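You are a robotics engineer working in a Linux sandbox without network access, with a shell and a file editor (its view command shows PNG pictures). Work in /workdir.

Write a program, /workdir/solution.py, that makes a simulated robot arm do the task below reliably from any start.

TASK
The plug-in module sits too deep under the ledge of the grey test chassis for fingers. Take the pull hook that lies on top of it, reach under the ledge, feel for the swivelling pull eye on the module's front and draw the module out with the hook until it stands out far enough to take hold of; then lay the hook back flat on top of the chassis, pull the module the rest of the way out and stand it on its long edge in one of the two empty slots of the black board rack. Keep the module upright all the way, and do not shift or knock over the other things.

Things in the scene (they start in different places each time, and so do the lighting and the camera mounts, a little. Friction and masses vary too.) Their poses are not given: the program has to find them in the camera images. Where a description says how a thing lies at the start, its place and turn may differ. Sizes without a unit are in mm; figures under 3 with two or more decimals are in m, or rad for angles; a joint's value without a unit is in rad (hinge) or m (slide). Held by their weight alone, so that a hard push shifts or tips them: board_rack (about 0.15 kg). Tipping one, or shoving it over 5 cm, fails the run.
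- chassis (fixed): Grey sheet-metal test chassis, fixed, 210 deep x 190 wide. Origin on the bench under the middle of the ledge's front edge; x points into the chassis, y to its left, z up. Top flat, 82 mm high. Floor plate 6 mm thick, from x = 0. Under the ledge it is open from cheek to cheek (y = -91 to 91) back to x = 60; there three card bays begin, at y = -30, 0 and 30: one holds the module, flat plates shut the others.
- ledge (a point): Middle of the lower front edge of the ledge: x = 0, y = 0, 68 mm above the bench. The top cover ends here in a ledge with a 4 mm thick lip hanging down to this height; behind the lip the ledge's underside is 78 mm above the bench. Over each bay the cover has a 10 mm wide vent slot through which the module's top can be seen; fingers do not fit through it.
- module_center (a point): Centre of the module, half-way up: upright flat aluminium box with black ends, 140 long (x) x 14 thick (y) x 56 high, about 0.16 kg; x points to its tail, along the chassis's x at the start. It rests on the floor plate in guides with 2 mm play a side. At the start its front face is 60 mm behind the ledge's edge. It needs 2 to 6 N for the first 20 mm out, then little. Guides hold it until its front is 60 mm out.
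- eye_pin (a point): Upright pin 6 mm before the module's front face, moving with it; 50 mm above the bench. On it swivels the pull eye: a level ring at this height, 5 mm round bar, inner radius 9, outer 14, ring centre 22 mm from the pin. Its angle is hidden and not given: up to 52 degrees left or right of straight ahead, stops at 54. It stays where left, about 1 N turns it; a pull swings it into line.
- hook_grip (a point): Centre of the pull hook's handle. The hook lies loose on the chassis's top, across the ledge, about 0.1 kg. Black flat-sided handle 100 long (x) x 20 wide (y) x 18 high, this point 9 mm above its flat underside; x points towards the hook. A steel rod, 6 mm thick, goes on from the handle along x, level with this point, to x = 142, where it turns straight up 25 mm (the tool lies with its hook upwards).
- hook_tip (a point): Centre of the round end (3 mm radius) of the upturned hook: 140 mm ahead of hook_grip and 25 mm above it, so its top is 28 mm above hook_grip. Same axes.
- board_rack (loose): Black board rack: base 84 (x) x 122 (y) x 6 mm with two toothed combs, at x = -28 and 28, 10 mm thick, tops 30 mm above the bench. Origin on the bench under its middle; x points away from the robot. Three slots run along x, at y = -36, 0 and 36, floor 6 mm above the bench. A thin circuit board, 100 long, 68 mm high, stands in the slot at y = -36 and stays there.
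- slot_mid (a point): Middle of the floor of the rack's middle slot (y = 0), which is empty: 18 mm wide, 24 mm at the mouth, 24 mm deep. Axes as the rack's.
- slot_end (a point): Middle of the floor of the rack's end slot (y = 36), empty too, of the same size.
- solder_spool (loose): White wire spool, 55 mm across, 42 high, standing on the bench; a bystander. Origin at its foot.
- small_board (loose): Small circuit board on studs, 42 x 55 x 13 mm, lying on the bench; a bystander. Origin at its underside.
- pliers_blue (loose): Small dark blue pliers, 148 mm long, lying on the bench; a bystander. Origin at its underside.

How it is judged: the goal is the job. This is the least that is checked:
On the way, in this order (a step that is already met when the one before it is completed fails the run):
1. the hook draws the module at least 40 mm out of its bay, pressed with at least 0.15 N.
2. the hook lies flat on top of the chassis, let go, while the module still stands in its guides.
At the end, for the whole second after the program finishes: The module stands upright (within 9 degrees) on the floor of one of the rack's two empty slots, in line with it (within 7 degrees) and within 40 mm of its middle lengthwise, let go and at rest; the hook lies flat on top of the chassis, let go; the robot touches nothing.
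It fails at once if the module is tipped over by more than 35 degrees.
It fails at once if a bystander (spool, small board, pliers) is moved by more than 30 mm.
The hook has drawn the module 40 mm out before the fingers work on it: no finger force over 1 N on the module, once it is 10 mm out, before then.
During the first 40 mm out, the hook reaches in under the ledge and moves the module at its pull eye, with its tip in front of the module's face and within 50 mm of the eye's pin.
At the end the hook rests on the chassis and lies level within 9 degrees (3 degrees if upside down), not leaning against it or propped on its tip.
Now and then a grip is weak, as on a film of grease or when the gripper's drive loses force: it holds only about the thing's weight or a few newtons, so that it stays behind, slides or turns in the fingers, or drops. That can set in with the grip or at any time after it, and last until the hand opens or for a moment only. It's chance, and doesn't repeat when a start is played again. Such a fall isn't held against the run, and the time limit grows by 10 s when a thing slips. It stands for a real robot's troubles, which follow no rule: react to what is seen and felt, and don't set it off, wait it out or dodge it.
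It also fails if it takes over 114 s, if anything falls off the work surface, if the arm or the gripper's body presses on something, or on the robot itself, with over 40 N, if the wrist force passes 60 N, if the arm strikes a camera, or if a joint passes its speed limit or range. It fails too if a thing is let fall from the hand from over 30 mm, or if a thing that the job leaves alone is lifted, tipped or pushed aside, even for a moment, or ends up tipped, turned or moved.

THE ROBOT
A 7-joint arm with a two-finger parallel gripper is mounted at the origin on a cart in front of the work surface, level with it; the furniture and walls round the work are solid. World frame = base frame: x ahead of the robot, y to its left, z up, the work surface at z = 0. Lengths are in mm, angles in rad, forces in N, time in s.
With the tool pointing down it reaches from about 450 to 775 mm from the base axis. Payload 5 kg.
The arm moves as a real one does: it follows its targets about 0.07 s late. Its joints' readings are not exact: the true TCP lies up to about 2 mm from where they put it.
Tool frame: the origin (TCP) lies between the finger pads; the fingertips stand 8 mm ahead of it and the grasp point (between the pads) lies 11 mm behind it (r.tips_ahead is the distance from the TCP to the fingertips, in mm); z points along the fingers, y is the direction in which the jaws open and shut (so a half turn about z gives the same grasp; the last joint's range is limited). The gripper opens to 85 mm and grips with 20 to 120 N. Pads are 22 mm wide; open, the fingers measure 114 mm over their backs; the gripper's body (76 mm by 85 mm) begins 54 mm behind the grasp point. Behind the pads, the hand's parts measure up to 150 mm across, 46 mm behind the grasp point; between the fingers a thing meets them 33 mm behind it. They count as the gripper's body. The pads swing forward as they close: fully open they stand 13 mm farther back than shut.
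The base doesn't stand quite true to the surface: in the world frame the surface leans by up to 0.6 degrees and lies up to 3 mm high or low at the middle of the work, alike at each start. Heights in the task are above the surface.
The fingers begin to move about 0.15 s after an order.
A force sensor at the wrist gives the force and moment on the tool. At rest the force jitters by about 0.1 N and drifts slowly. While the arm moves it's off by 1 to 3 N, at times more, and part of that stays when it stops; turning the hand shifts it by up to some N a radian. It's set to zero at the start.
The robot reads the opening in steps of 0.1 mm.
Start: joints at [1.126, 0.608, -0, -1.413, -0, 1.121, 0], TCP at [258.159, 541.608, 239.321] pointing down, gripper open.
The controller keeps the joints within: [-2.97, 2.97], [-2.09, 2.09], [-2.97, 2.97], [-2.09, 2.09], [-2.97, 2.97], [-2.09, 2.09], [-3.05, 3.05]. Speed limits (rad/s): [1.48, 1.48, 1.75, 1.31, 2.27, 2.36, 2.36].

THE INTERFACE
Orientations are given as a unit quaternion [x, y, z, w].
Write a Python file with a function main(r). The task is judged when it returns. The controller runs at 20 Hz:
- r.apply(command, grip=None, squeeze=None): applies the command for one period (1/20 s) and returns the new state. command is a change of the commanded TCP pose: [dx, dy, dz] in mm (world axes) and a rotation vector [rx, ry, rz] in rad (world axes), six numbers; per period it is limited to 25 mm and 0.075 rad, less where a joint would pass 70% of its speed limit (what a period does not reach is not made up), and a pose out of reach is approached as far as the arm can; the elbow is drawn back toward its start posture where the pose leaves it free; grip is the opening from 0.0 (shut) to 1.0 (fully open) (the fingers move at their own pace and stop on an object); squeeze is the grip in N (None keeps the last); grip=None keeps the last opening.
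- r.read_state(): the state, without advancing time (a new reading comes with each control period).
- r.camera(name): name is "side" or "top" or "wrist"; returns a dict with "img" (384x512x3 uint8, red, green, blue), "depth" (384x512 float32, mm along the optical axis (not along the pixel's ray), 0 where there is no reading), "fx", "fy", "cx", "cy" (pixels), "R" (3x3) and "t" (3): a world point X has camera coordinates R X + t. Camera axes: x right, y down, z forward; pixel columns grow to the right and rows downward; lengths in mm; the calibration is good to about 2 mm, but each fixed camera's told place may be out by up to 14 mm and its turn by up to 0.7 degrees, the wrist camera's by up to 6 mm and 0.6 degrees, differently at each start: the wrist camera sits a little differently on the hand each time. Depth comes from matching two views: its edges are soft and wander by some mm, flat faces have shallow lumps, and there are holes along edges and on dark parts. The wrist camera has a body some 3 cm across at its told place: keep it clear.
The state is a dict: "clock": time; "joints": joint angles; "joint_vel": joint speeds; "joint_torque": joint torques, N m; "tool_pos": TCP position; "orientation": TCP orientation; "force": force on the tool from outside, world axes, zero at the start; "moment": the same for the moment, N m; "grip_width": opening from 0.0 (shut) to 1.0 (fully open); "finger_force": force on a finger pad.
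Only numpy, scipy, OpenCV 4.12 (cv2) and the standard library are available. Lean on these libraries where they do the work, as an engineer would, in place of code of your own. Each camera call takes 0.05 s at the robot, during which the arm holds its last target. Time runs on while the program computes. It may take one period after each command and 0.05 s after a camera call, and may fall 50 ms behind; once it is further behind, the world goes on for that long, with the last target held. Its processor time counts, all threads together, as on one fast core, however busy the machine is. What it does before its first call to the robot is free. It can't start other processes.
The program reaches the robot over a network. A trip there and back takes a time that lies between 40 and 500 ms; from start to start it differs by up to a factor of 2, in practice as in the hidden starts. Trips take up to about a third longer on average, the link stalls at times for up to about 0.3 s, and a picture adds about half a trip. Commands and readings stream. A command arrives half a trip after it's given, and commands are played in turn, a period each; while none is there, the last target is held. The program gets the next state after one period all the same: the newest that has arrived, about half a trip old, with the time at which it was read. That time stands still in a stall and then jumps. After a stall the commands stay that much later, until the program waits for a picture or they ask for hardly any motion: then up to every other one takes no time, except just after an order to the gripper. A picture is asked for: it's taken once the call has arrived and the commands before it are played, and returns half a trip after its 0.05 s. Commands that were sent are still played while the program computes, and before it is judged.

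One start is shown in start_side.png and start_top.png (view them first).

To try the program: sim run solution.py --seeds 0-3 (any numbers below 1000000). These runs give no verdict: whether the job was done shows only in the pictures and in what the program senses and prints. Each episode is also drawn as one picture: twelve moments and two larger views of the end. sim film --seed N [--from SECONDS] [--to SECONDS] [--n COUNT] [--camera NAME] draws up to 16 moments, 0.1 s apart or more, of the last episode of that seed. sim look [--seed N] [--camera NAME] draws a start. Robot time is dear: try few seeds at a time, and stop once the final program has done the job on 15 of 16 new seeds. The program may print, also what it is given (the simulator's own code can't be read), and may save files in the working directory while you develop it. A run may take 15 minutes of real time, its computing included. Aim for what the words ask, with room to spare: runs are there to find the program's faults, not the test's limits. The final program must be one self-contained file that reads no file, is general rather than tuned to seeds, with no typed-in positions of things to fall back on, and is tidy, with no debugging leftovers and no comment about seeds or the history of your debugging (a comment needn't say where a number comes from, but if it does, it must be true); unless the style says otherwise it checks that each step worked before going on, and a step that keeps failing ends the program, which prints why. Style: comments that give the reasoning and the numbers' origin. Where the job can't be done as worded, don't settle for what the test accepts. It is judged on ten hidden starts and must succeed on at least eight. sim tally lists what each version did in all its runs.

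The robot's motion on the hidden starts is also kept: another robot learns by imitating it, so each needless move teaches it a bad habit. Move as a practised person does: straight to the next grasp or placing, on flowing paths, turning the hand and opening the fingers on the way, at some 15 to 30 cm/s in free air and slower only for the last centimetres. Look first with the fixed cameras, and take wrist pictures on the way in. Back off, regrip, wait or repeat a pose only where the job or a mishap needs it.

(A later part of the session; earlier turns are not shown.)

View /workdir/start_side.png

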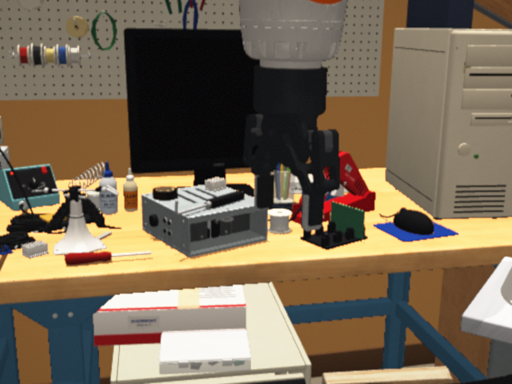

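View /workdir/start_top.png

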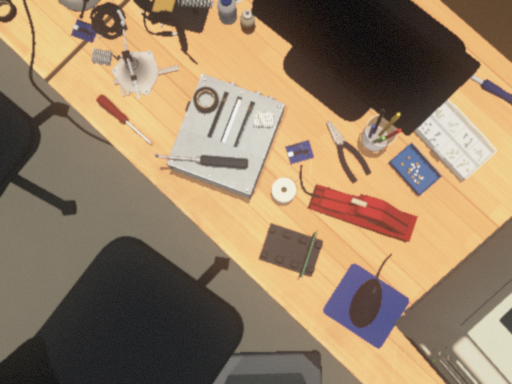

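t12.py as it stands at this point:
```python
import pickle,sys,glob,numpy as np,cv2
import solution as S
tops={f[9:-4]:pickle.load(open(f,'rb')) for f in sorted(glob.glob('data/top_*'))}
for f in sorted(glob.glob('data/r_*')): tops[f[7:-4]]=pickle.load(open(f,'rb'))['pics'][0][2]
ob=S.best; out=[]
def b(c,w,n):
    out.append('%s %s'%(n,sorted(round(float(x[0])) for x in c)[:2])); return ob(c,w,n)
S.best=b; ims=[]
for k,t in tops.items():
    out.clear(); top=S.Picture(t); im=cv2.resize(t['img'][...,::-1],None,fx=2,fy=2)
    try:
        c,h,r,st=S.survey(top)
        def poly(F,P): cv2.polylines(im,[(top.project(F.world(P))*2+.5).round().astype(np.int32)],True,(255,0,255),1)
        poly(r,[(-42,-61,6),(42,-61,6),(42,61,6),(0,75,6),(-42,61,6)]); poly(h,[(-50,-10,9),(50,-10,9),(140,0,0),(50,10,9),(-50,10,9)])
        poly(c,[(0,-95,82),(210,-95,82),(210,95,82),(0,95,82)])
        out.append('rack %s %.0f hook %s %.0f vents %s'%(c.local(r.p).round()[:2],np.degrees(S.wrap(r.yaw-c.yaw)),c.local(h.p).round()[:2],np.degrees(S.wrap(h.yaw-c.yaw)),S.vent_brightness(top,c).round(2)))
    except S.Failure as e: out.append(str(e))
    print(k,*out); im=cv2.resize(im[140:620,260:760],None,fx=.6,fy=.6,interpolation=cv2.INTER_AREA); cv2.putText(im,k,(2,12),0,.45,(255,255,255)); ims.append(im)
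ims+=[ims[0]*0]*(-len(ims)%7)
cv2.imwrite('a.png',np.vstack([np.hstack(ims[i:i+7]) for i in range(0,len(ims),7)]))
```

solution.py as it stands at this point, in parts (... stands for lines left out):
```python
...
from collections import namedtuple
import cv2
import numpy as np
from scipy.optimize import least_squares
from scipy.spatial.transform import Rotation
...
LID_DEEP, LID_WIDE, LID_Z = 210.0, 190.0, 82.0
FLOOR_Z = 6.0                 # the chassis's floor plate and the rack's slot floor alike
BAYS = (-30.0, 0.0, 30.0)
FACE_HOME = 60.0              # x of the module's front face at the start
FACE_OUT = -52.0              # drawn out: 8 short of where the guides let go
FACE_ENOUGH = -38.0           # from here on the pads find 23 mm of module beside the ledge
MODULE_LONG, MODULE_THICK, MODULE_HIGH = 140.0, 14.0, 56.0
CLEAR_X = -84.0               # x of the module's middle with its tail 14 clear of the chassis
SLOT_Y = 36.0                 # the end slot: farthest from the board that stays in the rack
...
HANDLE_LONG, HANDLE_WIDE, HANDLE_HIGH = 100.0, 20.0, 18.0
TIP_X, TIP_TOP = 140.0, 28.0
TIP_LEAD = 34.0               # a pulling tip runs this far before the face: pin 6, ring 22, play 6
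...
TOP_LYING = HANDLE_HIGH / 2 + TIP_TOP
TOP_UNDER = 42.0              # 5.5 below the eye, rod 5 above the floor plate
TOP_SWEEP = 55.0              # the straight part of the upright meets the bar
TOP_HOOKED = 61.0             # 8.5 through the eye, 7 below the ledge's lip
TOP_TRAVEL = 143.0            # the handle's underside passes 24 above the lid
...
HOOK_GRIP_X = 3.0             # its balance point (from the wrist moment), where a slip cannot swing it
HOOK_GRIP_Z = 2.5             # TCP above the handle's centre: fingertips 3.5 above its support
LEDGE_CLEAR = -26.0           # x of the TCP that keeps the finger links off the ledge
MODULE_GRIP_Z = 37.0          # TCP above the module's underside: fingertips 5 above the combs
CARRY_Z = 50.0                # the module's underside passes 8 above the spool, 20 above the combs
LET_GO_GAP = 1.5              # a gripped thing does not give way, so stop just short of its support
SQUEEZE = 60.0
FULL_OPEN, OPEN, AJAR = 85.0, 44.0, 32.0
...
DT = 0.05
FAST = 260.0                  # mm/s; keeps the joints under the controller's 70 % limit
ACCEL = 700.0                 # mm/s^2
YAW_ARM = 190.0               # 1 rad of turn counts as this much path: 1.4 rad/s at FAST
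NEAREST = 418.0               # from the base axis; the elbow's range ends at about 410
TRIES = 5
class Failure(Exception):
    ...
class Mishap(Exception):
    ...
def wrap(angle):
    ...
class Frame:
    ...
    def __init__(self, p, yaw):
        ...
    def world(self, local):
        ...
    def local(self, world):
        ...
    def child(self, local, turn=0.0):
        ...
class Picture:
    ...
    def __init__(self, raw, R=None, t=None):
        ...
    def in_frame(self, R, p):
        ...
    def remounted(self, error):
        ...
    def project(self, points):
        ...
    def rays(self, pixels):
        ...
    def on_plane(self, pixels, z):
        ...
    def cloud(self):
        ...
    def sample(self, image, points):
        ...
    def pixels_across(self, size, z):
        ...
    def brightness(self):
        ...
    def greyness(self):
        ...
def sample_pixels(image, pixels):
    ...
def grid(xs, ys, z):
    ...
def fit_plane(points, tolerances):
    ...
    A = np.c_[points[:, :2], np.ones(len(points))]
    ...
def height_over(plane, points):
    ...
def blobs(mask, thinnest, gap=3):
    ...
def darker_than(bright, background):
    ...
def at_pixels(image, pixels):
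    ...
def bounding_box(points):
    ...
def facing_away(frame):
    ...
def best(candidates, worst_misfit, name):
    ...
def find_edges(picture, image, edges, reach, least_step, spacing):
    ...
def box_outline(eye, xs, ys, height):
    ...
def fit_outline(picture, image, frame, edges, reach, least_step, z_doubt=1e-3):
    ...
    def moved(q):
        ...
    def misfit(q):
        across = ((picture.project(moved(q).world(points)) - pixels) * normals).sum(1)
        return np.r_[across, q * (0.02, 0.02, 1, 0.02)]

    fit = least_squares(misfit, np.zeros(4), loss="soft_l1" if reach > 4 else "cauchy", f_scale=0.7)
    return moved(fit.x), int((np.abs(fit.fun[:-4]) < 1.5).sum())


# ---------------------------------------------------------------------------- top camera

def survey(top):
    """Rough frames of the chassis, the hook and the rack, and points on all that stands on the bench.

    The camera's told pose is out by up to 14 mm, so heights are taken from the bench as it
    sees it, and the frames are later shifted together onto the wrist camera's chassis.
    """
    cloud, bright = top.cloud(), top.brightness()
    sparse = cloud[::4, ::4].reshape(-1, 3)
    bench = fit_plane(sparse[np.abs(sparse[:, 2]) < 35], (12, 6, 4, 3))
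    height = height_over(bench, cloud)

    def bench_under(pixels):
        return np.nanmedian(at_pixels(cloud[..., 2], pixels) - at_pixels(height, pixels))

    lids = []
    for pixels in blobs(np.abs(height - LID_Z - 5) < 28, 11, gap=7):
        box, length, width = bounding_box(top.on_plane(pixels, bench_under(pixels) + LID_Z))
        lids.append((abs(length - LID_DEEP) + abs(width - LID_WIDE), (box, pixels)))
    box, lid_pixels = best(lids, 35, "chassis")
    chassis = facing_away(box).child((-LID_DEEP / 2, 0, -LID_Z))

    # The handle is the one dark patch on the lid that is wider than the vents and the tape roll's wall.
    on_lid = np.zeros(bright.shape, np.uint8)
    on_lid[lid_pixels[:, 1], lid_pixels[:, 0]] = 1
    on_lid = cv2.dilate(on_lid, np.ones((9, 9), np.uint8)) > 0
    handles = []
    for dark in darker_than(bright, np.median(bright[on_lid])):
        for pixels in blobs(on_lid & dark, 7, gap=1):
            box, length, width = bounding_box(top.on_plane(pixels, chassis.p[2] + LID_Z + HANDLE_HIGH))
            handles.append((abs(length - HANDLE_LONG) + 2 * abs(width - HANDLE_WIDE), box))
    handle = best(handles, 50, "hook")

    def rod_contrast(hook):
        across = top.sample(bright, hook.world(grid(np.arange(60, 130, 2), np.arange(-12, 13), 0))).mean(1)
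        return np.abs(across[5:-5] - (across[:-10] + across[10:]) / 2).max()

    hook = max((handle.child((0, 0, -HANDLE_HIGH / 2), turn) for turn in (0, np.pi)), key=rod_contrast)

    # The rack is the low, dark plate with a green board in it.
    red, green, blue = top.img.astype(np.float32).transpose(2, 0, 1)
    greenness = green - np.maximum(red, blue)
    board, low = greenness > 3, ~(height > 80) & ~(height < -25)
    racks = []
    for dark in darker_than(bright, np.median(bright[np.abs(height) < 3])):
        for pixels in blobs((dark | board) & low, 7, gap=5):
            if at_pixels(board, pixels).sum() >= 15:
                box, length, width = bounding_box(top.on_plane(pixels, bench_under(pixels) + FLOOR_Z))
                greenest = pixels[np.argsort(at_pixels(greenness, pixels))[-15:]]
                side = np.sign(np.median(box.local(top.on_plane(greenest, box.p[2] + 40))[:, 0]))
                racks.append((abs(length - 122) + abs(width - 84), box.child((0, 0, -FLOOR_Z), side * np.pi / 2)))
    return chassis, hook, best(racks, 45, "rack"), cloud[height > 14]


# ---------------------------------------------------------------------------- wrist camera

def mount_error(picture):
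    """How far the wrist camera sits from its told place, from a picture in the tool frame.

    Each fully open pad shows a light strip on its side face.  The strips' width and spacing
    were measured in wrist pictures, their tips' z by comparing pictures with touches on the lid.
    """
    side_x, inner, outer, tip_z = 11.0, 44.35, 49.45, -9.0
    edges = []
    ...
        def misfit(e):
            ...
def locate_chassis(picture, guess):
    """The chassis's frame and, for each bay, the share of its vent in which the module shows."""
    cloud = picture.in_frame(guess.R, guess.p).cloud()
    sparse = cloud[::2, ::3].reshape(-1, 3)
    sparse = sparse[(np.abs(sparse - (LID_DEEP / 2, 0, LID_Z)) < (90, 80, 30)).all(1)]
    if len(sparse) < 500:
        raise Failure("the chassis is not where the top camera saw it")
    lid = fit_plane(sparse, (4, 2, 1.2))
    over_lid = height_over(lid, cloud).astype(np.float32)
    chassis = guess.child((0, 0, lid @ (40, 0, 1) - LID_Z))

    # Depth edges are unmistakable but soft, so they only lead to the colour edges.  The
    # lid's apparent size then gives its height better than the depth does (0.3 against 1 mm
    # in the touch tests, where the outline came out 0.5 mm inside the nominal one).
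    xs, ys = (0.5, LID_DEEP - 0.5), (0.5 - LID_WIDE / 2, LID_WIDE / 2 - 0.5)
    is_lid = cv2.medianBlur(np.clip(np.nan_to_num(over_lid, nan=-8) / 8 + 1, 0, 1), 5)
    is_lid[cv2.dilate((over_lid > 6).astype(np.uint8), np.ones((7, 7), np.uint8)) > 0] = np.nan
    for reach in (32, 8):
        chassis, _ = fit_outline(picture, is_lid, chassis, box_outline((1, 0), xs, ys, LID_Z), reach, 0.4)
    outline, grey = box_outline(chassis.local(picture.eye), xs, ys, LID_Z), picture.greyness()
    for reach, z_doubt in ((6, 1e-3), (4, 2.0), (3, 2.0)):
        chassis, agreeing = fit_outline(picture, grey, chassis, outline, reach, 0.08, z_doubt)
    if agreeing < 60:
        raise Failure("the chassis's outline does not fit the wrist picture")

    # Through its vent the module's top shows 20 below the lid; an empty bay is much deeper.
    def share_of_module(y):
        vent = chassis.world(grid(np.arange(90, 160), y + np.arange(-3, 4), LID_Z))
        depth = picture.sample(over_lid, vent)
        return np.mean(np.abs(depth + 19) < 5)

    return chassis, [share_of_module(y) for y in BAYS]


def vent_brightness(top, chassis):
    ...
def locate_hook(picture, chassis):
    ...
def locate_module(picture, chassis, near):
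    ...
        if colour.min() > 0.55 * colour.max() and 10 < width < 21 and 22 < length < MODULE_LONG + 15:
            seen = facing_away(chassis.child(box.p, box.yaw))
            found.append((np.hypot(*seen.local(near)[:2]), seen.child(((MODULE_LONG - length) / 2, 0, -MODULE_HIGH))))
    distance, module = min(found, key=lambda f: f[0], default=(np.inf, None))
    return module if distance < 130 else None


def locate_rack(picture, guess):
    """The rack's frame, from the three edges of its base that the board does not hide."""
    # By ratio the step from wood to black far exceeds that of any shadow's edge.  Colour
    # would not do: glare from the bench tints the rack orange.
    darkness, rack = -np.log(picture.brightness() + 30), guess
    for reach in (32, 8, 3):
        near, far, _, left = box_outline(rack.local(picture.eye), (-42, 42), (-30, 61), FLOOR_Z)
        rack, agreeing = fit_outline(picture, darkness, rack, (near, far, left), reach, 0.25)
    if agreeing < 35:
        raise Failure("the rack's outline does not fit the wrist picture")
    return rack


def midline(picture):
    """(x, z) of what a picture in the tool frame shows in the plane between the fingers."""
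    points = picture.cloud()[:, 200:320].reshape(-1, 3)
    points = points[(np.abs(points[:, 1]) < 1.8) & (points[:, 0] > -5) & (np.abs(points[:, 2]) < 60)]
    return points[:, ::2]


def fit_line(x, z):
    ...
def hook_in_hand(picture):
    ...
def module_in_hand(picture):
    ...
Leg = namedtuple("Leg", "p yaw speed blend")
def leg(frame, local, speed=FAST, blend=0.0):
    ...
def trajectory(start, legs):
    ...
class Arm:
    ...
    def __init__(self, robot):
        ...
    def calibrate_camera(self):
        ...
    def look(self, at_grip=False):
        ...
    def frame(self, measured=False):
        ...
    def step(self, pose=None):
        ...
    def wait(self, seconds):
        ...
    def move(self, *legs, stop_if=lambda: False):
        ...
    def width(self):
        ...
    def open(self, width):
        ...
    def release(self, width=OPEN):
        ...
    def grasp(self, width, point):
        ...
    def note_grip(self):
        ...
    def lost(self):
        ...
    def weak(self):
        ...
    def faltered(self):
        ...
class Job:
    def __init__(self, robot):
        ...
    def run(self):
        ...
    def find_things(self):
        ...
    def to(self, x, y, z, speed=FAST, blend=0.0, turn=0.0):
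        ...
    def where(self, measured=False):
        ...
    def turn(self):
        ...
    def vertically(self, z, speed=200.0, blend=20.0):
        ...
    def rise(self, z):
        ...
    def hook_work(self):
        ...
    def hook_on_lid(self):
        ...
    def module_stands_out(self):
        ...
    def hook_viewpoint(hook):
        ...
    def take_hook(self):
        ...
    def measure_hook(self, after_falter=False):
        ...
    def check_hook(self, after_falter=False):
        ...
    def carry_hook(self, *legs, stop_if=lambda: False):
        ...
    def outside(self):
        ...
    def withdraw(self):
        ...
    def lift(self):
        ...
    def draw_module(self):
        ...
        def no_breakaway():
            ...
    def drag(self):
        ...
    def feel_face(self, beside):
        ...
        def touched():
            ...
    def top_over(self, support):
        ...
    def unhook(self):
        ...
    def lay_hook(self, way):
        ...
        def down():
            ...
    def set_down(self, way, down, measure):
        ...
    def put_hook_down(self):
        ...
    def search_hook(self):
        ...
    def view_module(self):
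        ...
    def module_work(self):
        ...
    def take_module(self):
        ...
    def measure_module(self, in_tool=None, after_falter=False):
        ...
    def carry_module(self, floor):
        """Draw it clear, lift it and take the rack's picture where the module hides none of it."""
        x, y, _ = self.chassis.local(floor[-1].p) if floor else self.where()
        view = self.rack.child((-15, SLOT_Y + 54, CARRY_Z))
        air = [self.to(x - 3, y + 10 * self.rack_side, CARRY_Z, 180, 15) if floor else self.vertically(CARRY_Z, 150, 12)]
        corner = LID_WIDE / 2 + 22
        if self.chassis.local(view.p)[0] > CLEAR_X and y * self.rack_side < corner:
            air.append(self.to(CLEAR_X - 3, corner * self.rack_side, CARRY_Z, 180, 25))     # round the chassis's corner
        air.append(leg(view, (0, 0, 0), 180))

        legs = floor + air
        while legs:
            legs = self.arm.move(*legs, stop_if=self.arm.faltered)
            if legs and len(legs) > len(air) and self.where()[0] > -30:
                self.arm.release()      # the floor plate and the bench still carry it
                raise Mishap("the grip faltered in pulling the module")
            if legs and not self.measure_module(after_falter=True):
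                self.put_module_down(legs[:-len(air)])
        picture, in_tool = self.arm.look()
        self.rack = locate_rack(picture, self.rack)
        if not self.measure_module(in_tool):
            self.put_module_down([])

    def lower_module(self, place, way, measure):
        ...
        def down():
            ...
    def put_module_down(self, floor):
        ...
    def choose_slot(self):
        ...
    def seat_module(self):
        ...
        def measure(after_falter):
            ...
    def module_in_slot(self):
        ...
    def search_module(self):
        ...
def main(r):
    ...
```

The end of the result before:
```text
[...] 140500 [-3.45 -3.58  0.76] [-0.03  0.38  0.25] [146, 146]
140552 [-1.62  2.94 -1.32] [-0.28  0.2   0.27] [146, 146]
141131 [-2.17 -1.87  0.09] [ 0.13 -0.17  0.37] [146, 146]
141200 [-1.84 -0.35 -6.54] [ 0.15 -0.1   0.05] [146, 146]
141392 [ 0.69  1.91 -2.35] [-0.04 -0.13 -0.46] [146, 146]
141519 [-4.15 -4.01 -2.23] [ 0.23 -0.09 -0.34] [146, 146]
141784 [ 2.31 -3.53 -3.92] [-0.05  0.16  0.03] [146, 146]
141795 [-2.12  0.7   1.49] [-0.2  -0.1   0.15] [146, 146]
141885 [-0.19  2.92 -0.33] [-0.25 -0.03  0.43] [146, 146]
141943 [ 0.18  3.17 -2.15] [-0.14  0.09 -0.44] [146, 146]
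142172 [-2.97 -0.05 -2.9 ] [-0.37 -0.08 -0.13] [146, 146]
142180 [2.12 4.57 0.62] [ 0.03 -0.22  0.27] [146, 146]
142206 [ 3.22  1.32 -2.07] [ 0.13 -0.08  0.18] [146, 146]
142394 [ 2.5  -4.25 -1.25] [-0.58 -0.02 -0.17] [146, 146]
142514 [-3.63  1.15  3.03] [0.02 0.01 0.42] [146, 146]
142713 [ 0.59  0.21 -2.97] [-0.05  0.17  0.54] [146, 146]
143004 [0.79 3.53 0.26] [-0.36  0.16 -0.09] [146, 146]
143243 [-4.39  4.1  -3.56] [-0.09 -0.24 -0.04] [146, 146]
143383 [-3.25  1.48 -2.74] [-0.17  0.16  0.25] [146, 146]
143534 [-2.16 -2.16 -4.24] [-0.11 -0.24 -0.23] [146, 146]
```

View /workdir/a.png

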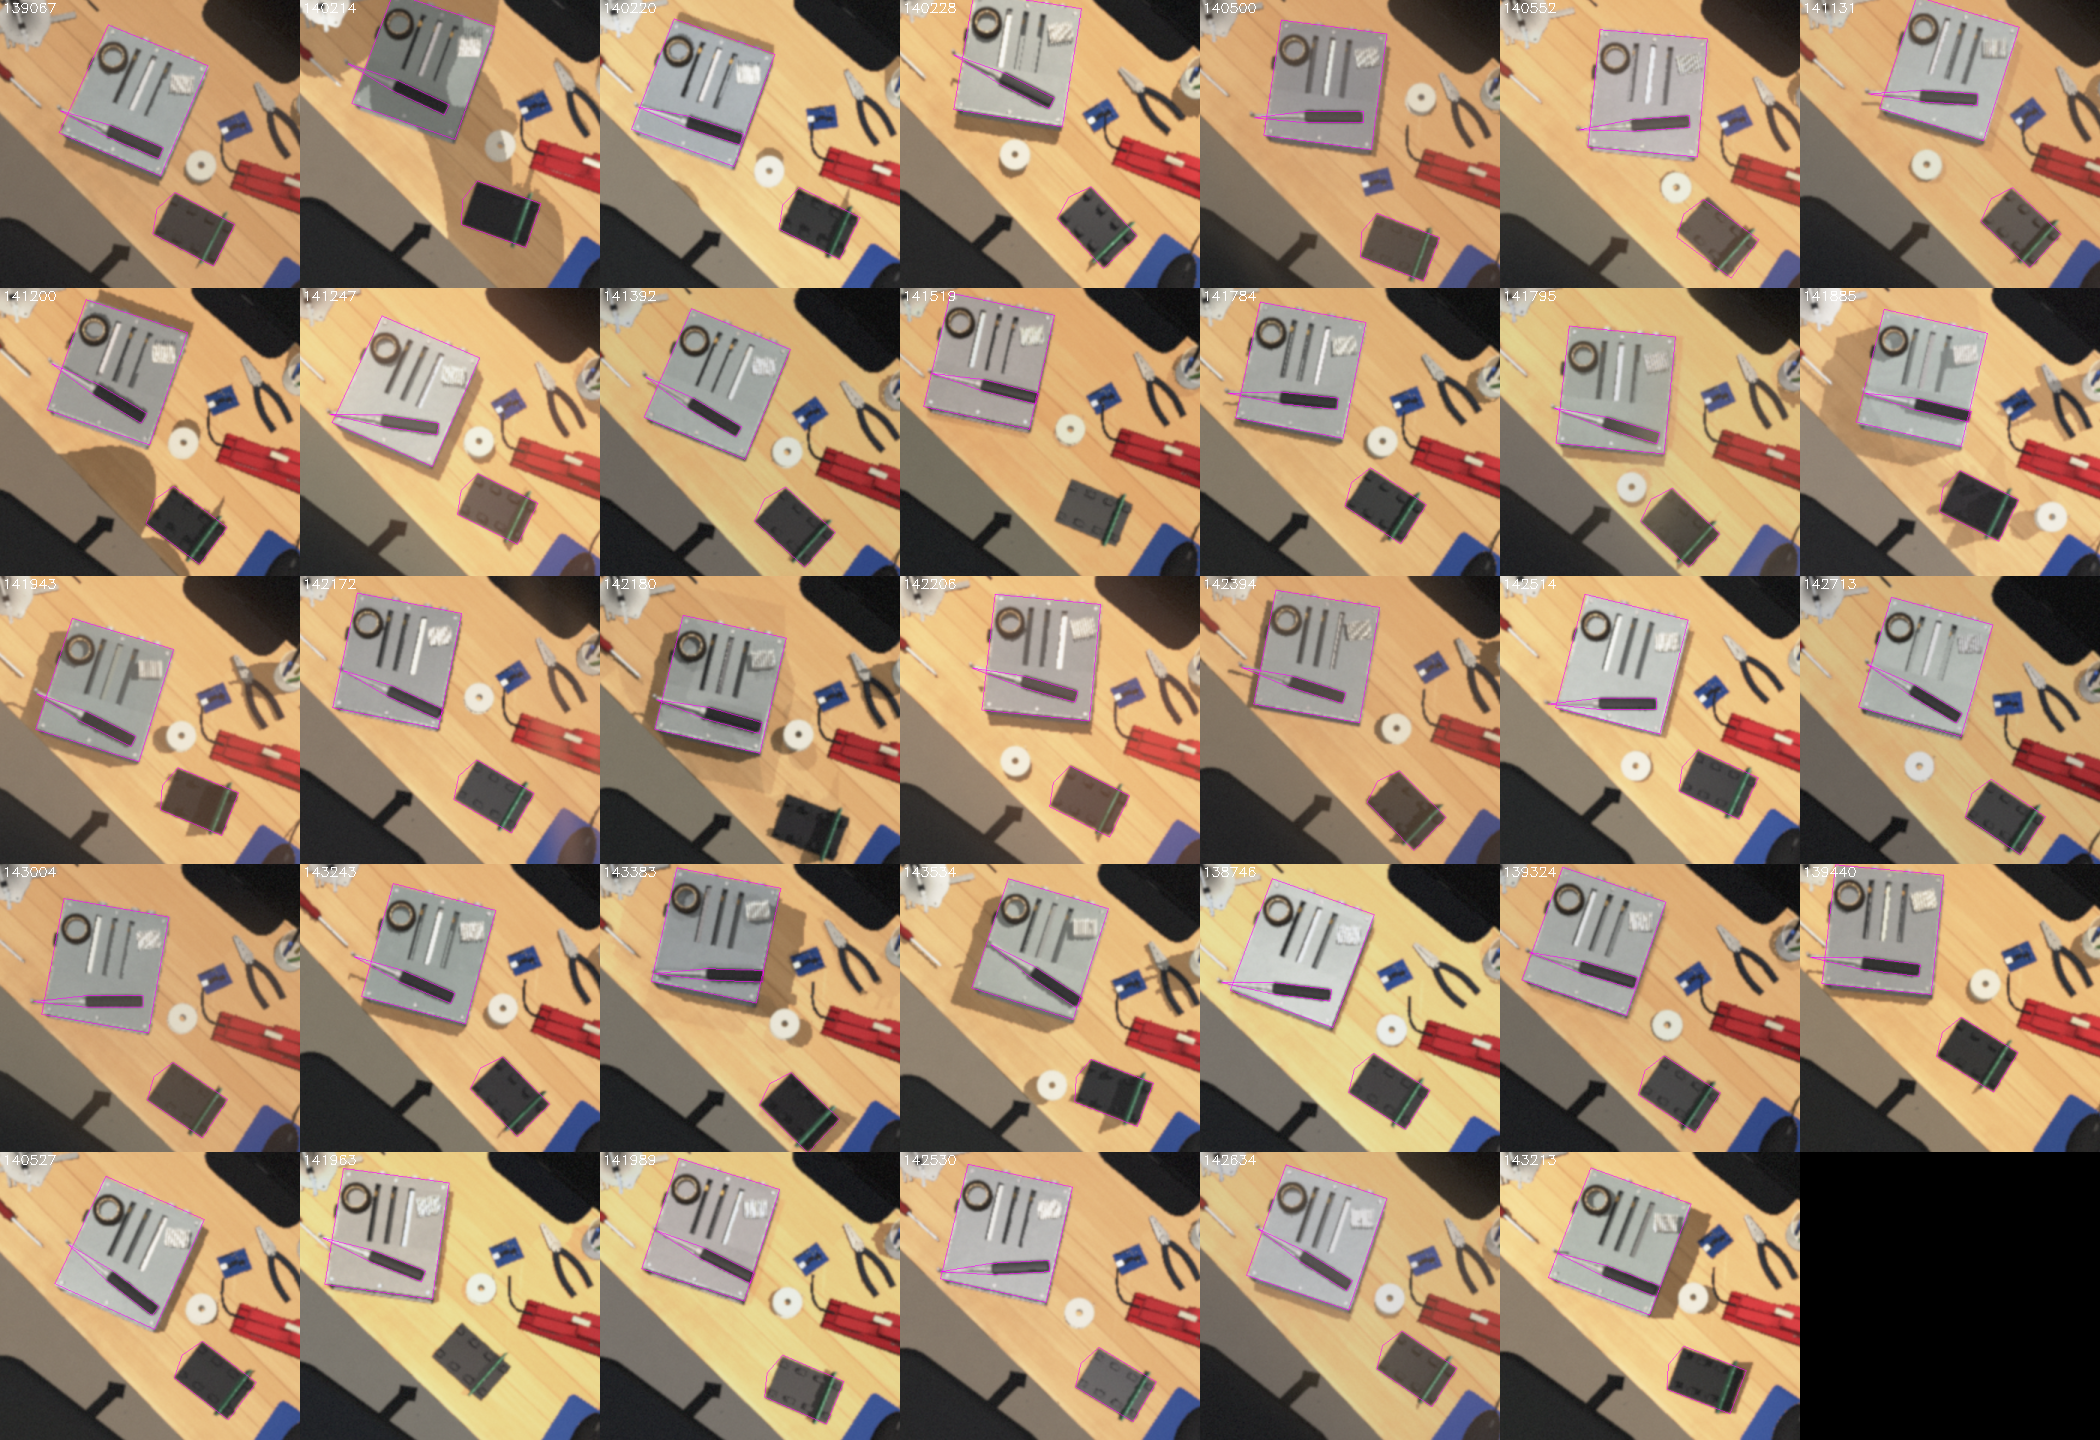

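```bash
cd /workdir && python3 - <<'E'
s=open('solution.py').read()
a=s.index("    # The rack is the low, dark"); b=s.index('\n\n\n# ---------------------------------------------------------------------------- wrist camera')
s=s[:a]+'''    # The rack is the low, dark plate within reach that has a green board in one end slot.
    red, green, blue = top.img.astype(np.float32).transpose(2, 0, 1)
    greenness = green - np.maximum(red, blue)
    board, low = greenness > 3, ~(height > 80) & ~(height < -25)
    racks = []
    for dark in darker_than(bright, np.median(bright[np.abs(height) < 3])):
        for pixels in blobs((dark | board) & low, 7, gap=5):
            if at_pixels(board, pixels).sum() < 15:
                continue
            box, length, width = bounding_box(top.on_plane(pixels, bench_under(pixels) + FLOOR_Z))
            greenest = pixels[np.argsort(at_pixels(greenness, pixels))[-15:]]
            board_at = np.median(box.local(top.on_plane(greenest, box.p[2] + 40))[:, 0])
            if np.hypot(*box.p[:2]) < FARTHEST:
                racks.append((abs(length - 122) + abs(width - 84) + abs(abs(board_at) - SLOT_Y),
                              box.child((0, 0, -FLOOR_Z), np.sign(board_at) * np.pi / 2)))
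    return chassis, hook, locate_rack(top, best(racks, 55, "rack"), (6, 3)), cloud[height > 14]'''+s[b:]
s=s.replace("TRIES = 5\n","FARTHEST = 775.0\nTRIES = 5\n")
# locate_rack serves both cameras
a=s.index("def locate_rack("); b=s.index("def midline(")
lr=s[a:b]; s=s[:a]+s[b:]
lr=lr.replace("def locate_rack(picture, guess):","def locate_rack(picture, guess, reaches):").replace("for reach in (32, 8, 3):","for reach in reaches:").replace("does not fit the wrist picture","does not fit the picture")
m="# ---------------------------------------------------------------------------- top camera"
s=s.replace(m,lr+m)
s=s.replace("locate_rack(picture, self.rack)","locate_rack(picture, self.rack, (32, 8, 3))")
open('solution.py','w').write(s)
E
sed -i 's/^S.best=b; ims=\[\]/S.best=b; ims=[]; of=S.fit_outline\ndef fo(*a):\n    v=of(*a); out.append(v[1]); return v\nS.fit_outline=fo/; s/c.local(r.p).round()\[:2\]/(c.local(r.p).round()[:2],round(np.hypot(*r.p[:2])))/' t12.py; python3 t12.py
```

View /workdir/a.png

```text
139067 chassis [4, 303] hook [5, 6] rack [5, 5] 78 78 rack (array([ -58., -186.]), 501) -4 hook [ 34. -32.] 90 vents [0.54 1.   0.39]
140214 chassis [5, 295] hook [2, 4] rack [4, 4] 78 78 rack (array([ -92., -215.]), 492) -0 hook [ 47. -16.] 84 vents [0.63 1.   0.46]
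140220 chassis [6, 297] hook [4, 6] rack [4, 10] 78 78 rack (array([ -40., -272.]), 506) -5 hook [ 45. -43.] 92 vents [0.64 1.   0.52]
140228 chassis [2, 292] hook [8, 10] rack [10, 11] 78 78 rack (array([-162., -187.]), 459) -37 hook [ 49. -23.] 72 vents [0.69 0.7  1.  ]
140500 chassis [3, 270] hook [4, 6] rack [3, 6] 78 78 rack (array([-161., -170.]), 450) -13 hook [ 46. -24.] 98 vents [0.5  1.   0.48]
140552 chassis [8, 291] hook [4, 5] rack [11, 13] 76 78 rack (array([-132., -146.]), 476) -38 hook [ 50. -26.] 99 vents [0.52 1.   0.62]
141131 chassis [1, 299] hook [6, 8] rack [12, 12] 78 78 rack (array([-123., -206.]), 467) -25 hook [ 51. -16.] 104 vents [0.54 0.56 1.  ]
141200 chassis [8, 290] hook [4, 5] rack [9, 9] 78 78 rack (array([-113., -204.]), 451) -19 hook [ 49. -24.] 77 vents [0.5  0.43 1.  ]
141247 chassis [4, 248] hook [7, 10] rack [5, 10] 78 78 rack (array([ -17., -233.]), 497) -3 hook [ 49. -31.] 106 vents [1.   0.64 0.6 ]
141392 chassis [3, 286] hook [3, 3] rack [10, 11] 78 78 rack (array([ -74., -225.]), 475) -20 hook [ 45. -19.] 82 vents [1.   0.69 0.61]
141519 chassis [2, 281] hook [3, 5] rack [8, 10] 78 78 rack (array([-118., -241.]), 478) -10 hook [ 55. -48.] 88 vents [0.66 0.57 1.  ]
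141784 chassis [5, 264] hook [4, 5] rack [7, 7] 78 78 rack (array([ -99., -193.]), 507) -22 hook [ 51. -24.] 95 vents [1.   0.47 0.45]
141795 chassis [4, 285] hook [6, 31] rack [11, 12] 78 78 rack (array([-128., -140.]), 439) -37 hook [ 34. -33.] 79 vents [0.55 1.   0.46]
141885 chassis [2, 257] hook [6, 7] rack [4, 6] 78 78 rack (array([ -91., -153.]), 494) -13 hook [ 53. -49.] 90 vents [0.74 1.   0.69]
141943 chassis [2, 228] hook [6, 7] rack [6, 6] 78 78 rack (array([ -33., -223.]), 494) -5 hook [ 38. -27.] 81 vents [0.66 1.   0.6 ]
142172 chassis [3, 296] hook [0, 3] rack [7, 9] 78 78 rack (array([ -96., -219.]), 478) -19 hook [ 35. -47.] 77 vents [1.   0.36 0.32]
142180 chassis [4, 300] hook [7, 8] rack [8, 10] 78 78 rack (array([-105., -212.]), 439) -8 hook [ 44. -37.] 88 vents [0.63 1.   0.65]
142206 chassis [4, 291] hook [9, 12] rack [3, 8] 78 78 rack (array([-138., -114.]), 491) -21 hook [ 46. -19.] 80 vents [1.   0.5  0.48]
142394 chassis [5, 282] hook [2, 5] rack [11, 16] 75 74 rack (array([-137., -206.]), 452) -35 hook [ 42. -13.] 83 vents [1.   0.6  0.57]
142514 chassis [2, 287] hook [3, 4] rack [8, 9] 78 78 rack (array([ -61., -223.]), 499) -11 hook [ 36. -28.] 104 vents [0.61 0.55 1.  ]
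142713 chassis [2, 198] hook [2, 3] rack [11, 11] 78 78 rack (array([-115., -213.]), 479) -18 hook [ 40. -35.] 75 vents [0.79 1.   0.75]
143004 chassis [1, 262] hook [4, 7] rack [7, 9] 78 78 rack (array([-103., -187.]), 454) -25 hook [ 43. -27.] 100 vents [0.59 0.52 1.  ]
143243 chassis [3, 293] hook [4, 6] rack [9, 10] 78 78 rack (array([-102., -208.]), 453) -30 hook [ 44. -14.] 82 vents [0.54 1.   0.52]
143383 chassis [6, 293] hook [6, 7] rack [8, 10] 78 78 rack (array([-172., -211.]), 428) -33 hook [ 37. -48.] 100 vents [0.6  0.59 1.  ]
143534 chassis [3, 279] hook [5, 6] rack [6, 6] 78 78 rack (array([ -97., -204.]), 495) -3 hook [ 43. -49.] 73 vents [0.69 1.   0.59]
138746 chassis [6, 279] hook [3, 4] rack [7, 8] 78 78 rack (array([ -70., -226.]), 486) -13 hook [ 38. -25.] 103 vents [0.56 1.   0.43]
139324 chassis [7, 296] hook [2, 5] rack [10, 10] 78 78 rack (array([ -97., -229.]), 463) -16 hook [ 54. -43.] 92 vents [0.6  0.54 1.  ]
139440 chassis [8, 294] hook [4, 4] rack [6, 6] 78 78 rack (array([ -94., -188.]), 513) -26 hook [ 38. -22.] 89 vents [0.47 1.   0.42]
140527 chassis [2, 283] hook [0, 4] rack [7, 8] 78 78 rack (array([ -35., -231.]), 494) -14 hook [ 39. -36.] 77 vents [1.   0.43 0.39]
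141963 chassis [7, 267] hook [3, 4] rack [6, 7] 78 78 rack (array([ -96., -180.]), 511) -34 hook [ 47. -26.] 77 vents [1.   0.38 0.33]
141989 chassis [4, 284] hook [2, 4] rack [11, 11] 78 78 rack (array([-115., -247.]), 458) -5 hook [ 48. -49.] 81 vents [1.   0.4  0.33]
142530 chassis [4, 306] hook [4, 4] rack [9, 10] 78 78 rack (array([-114., -249.]), 463) -18 hook [ 48. -39.] 105 vents [0.59 0.46 1.  ]
142634 chassis [6, 290] hook [4, 4] rack [9, 9] 78 78 rack (array([ -56., -245.]), 496) -16 hook [ 51. -35.] 77 vents [1.   0.52 0.46]
143213 chassis [3, 290] hook [2, 3] rack [5, 7] 78 78 rack (array([ -70., -231.]), 476) -0 hook [ 42. -46.] 89 vents [1.   0.68 0.58]
```

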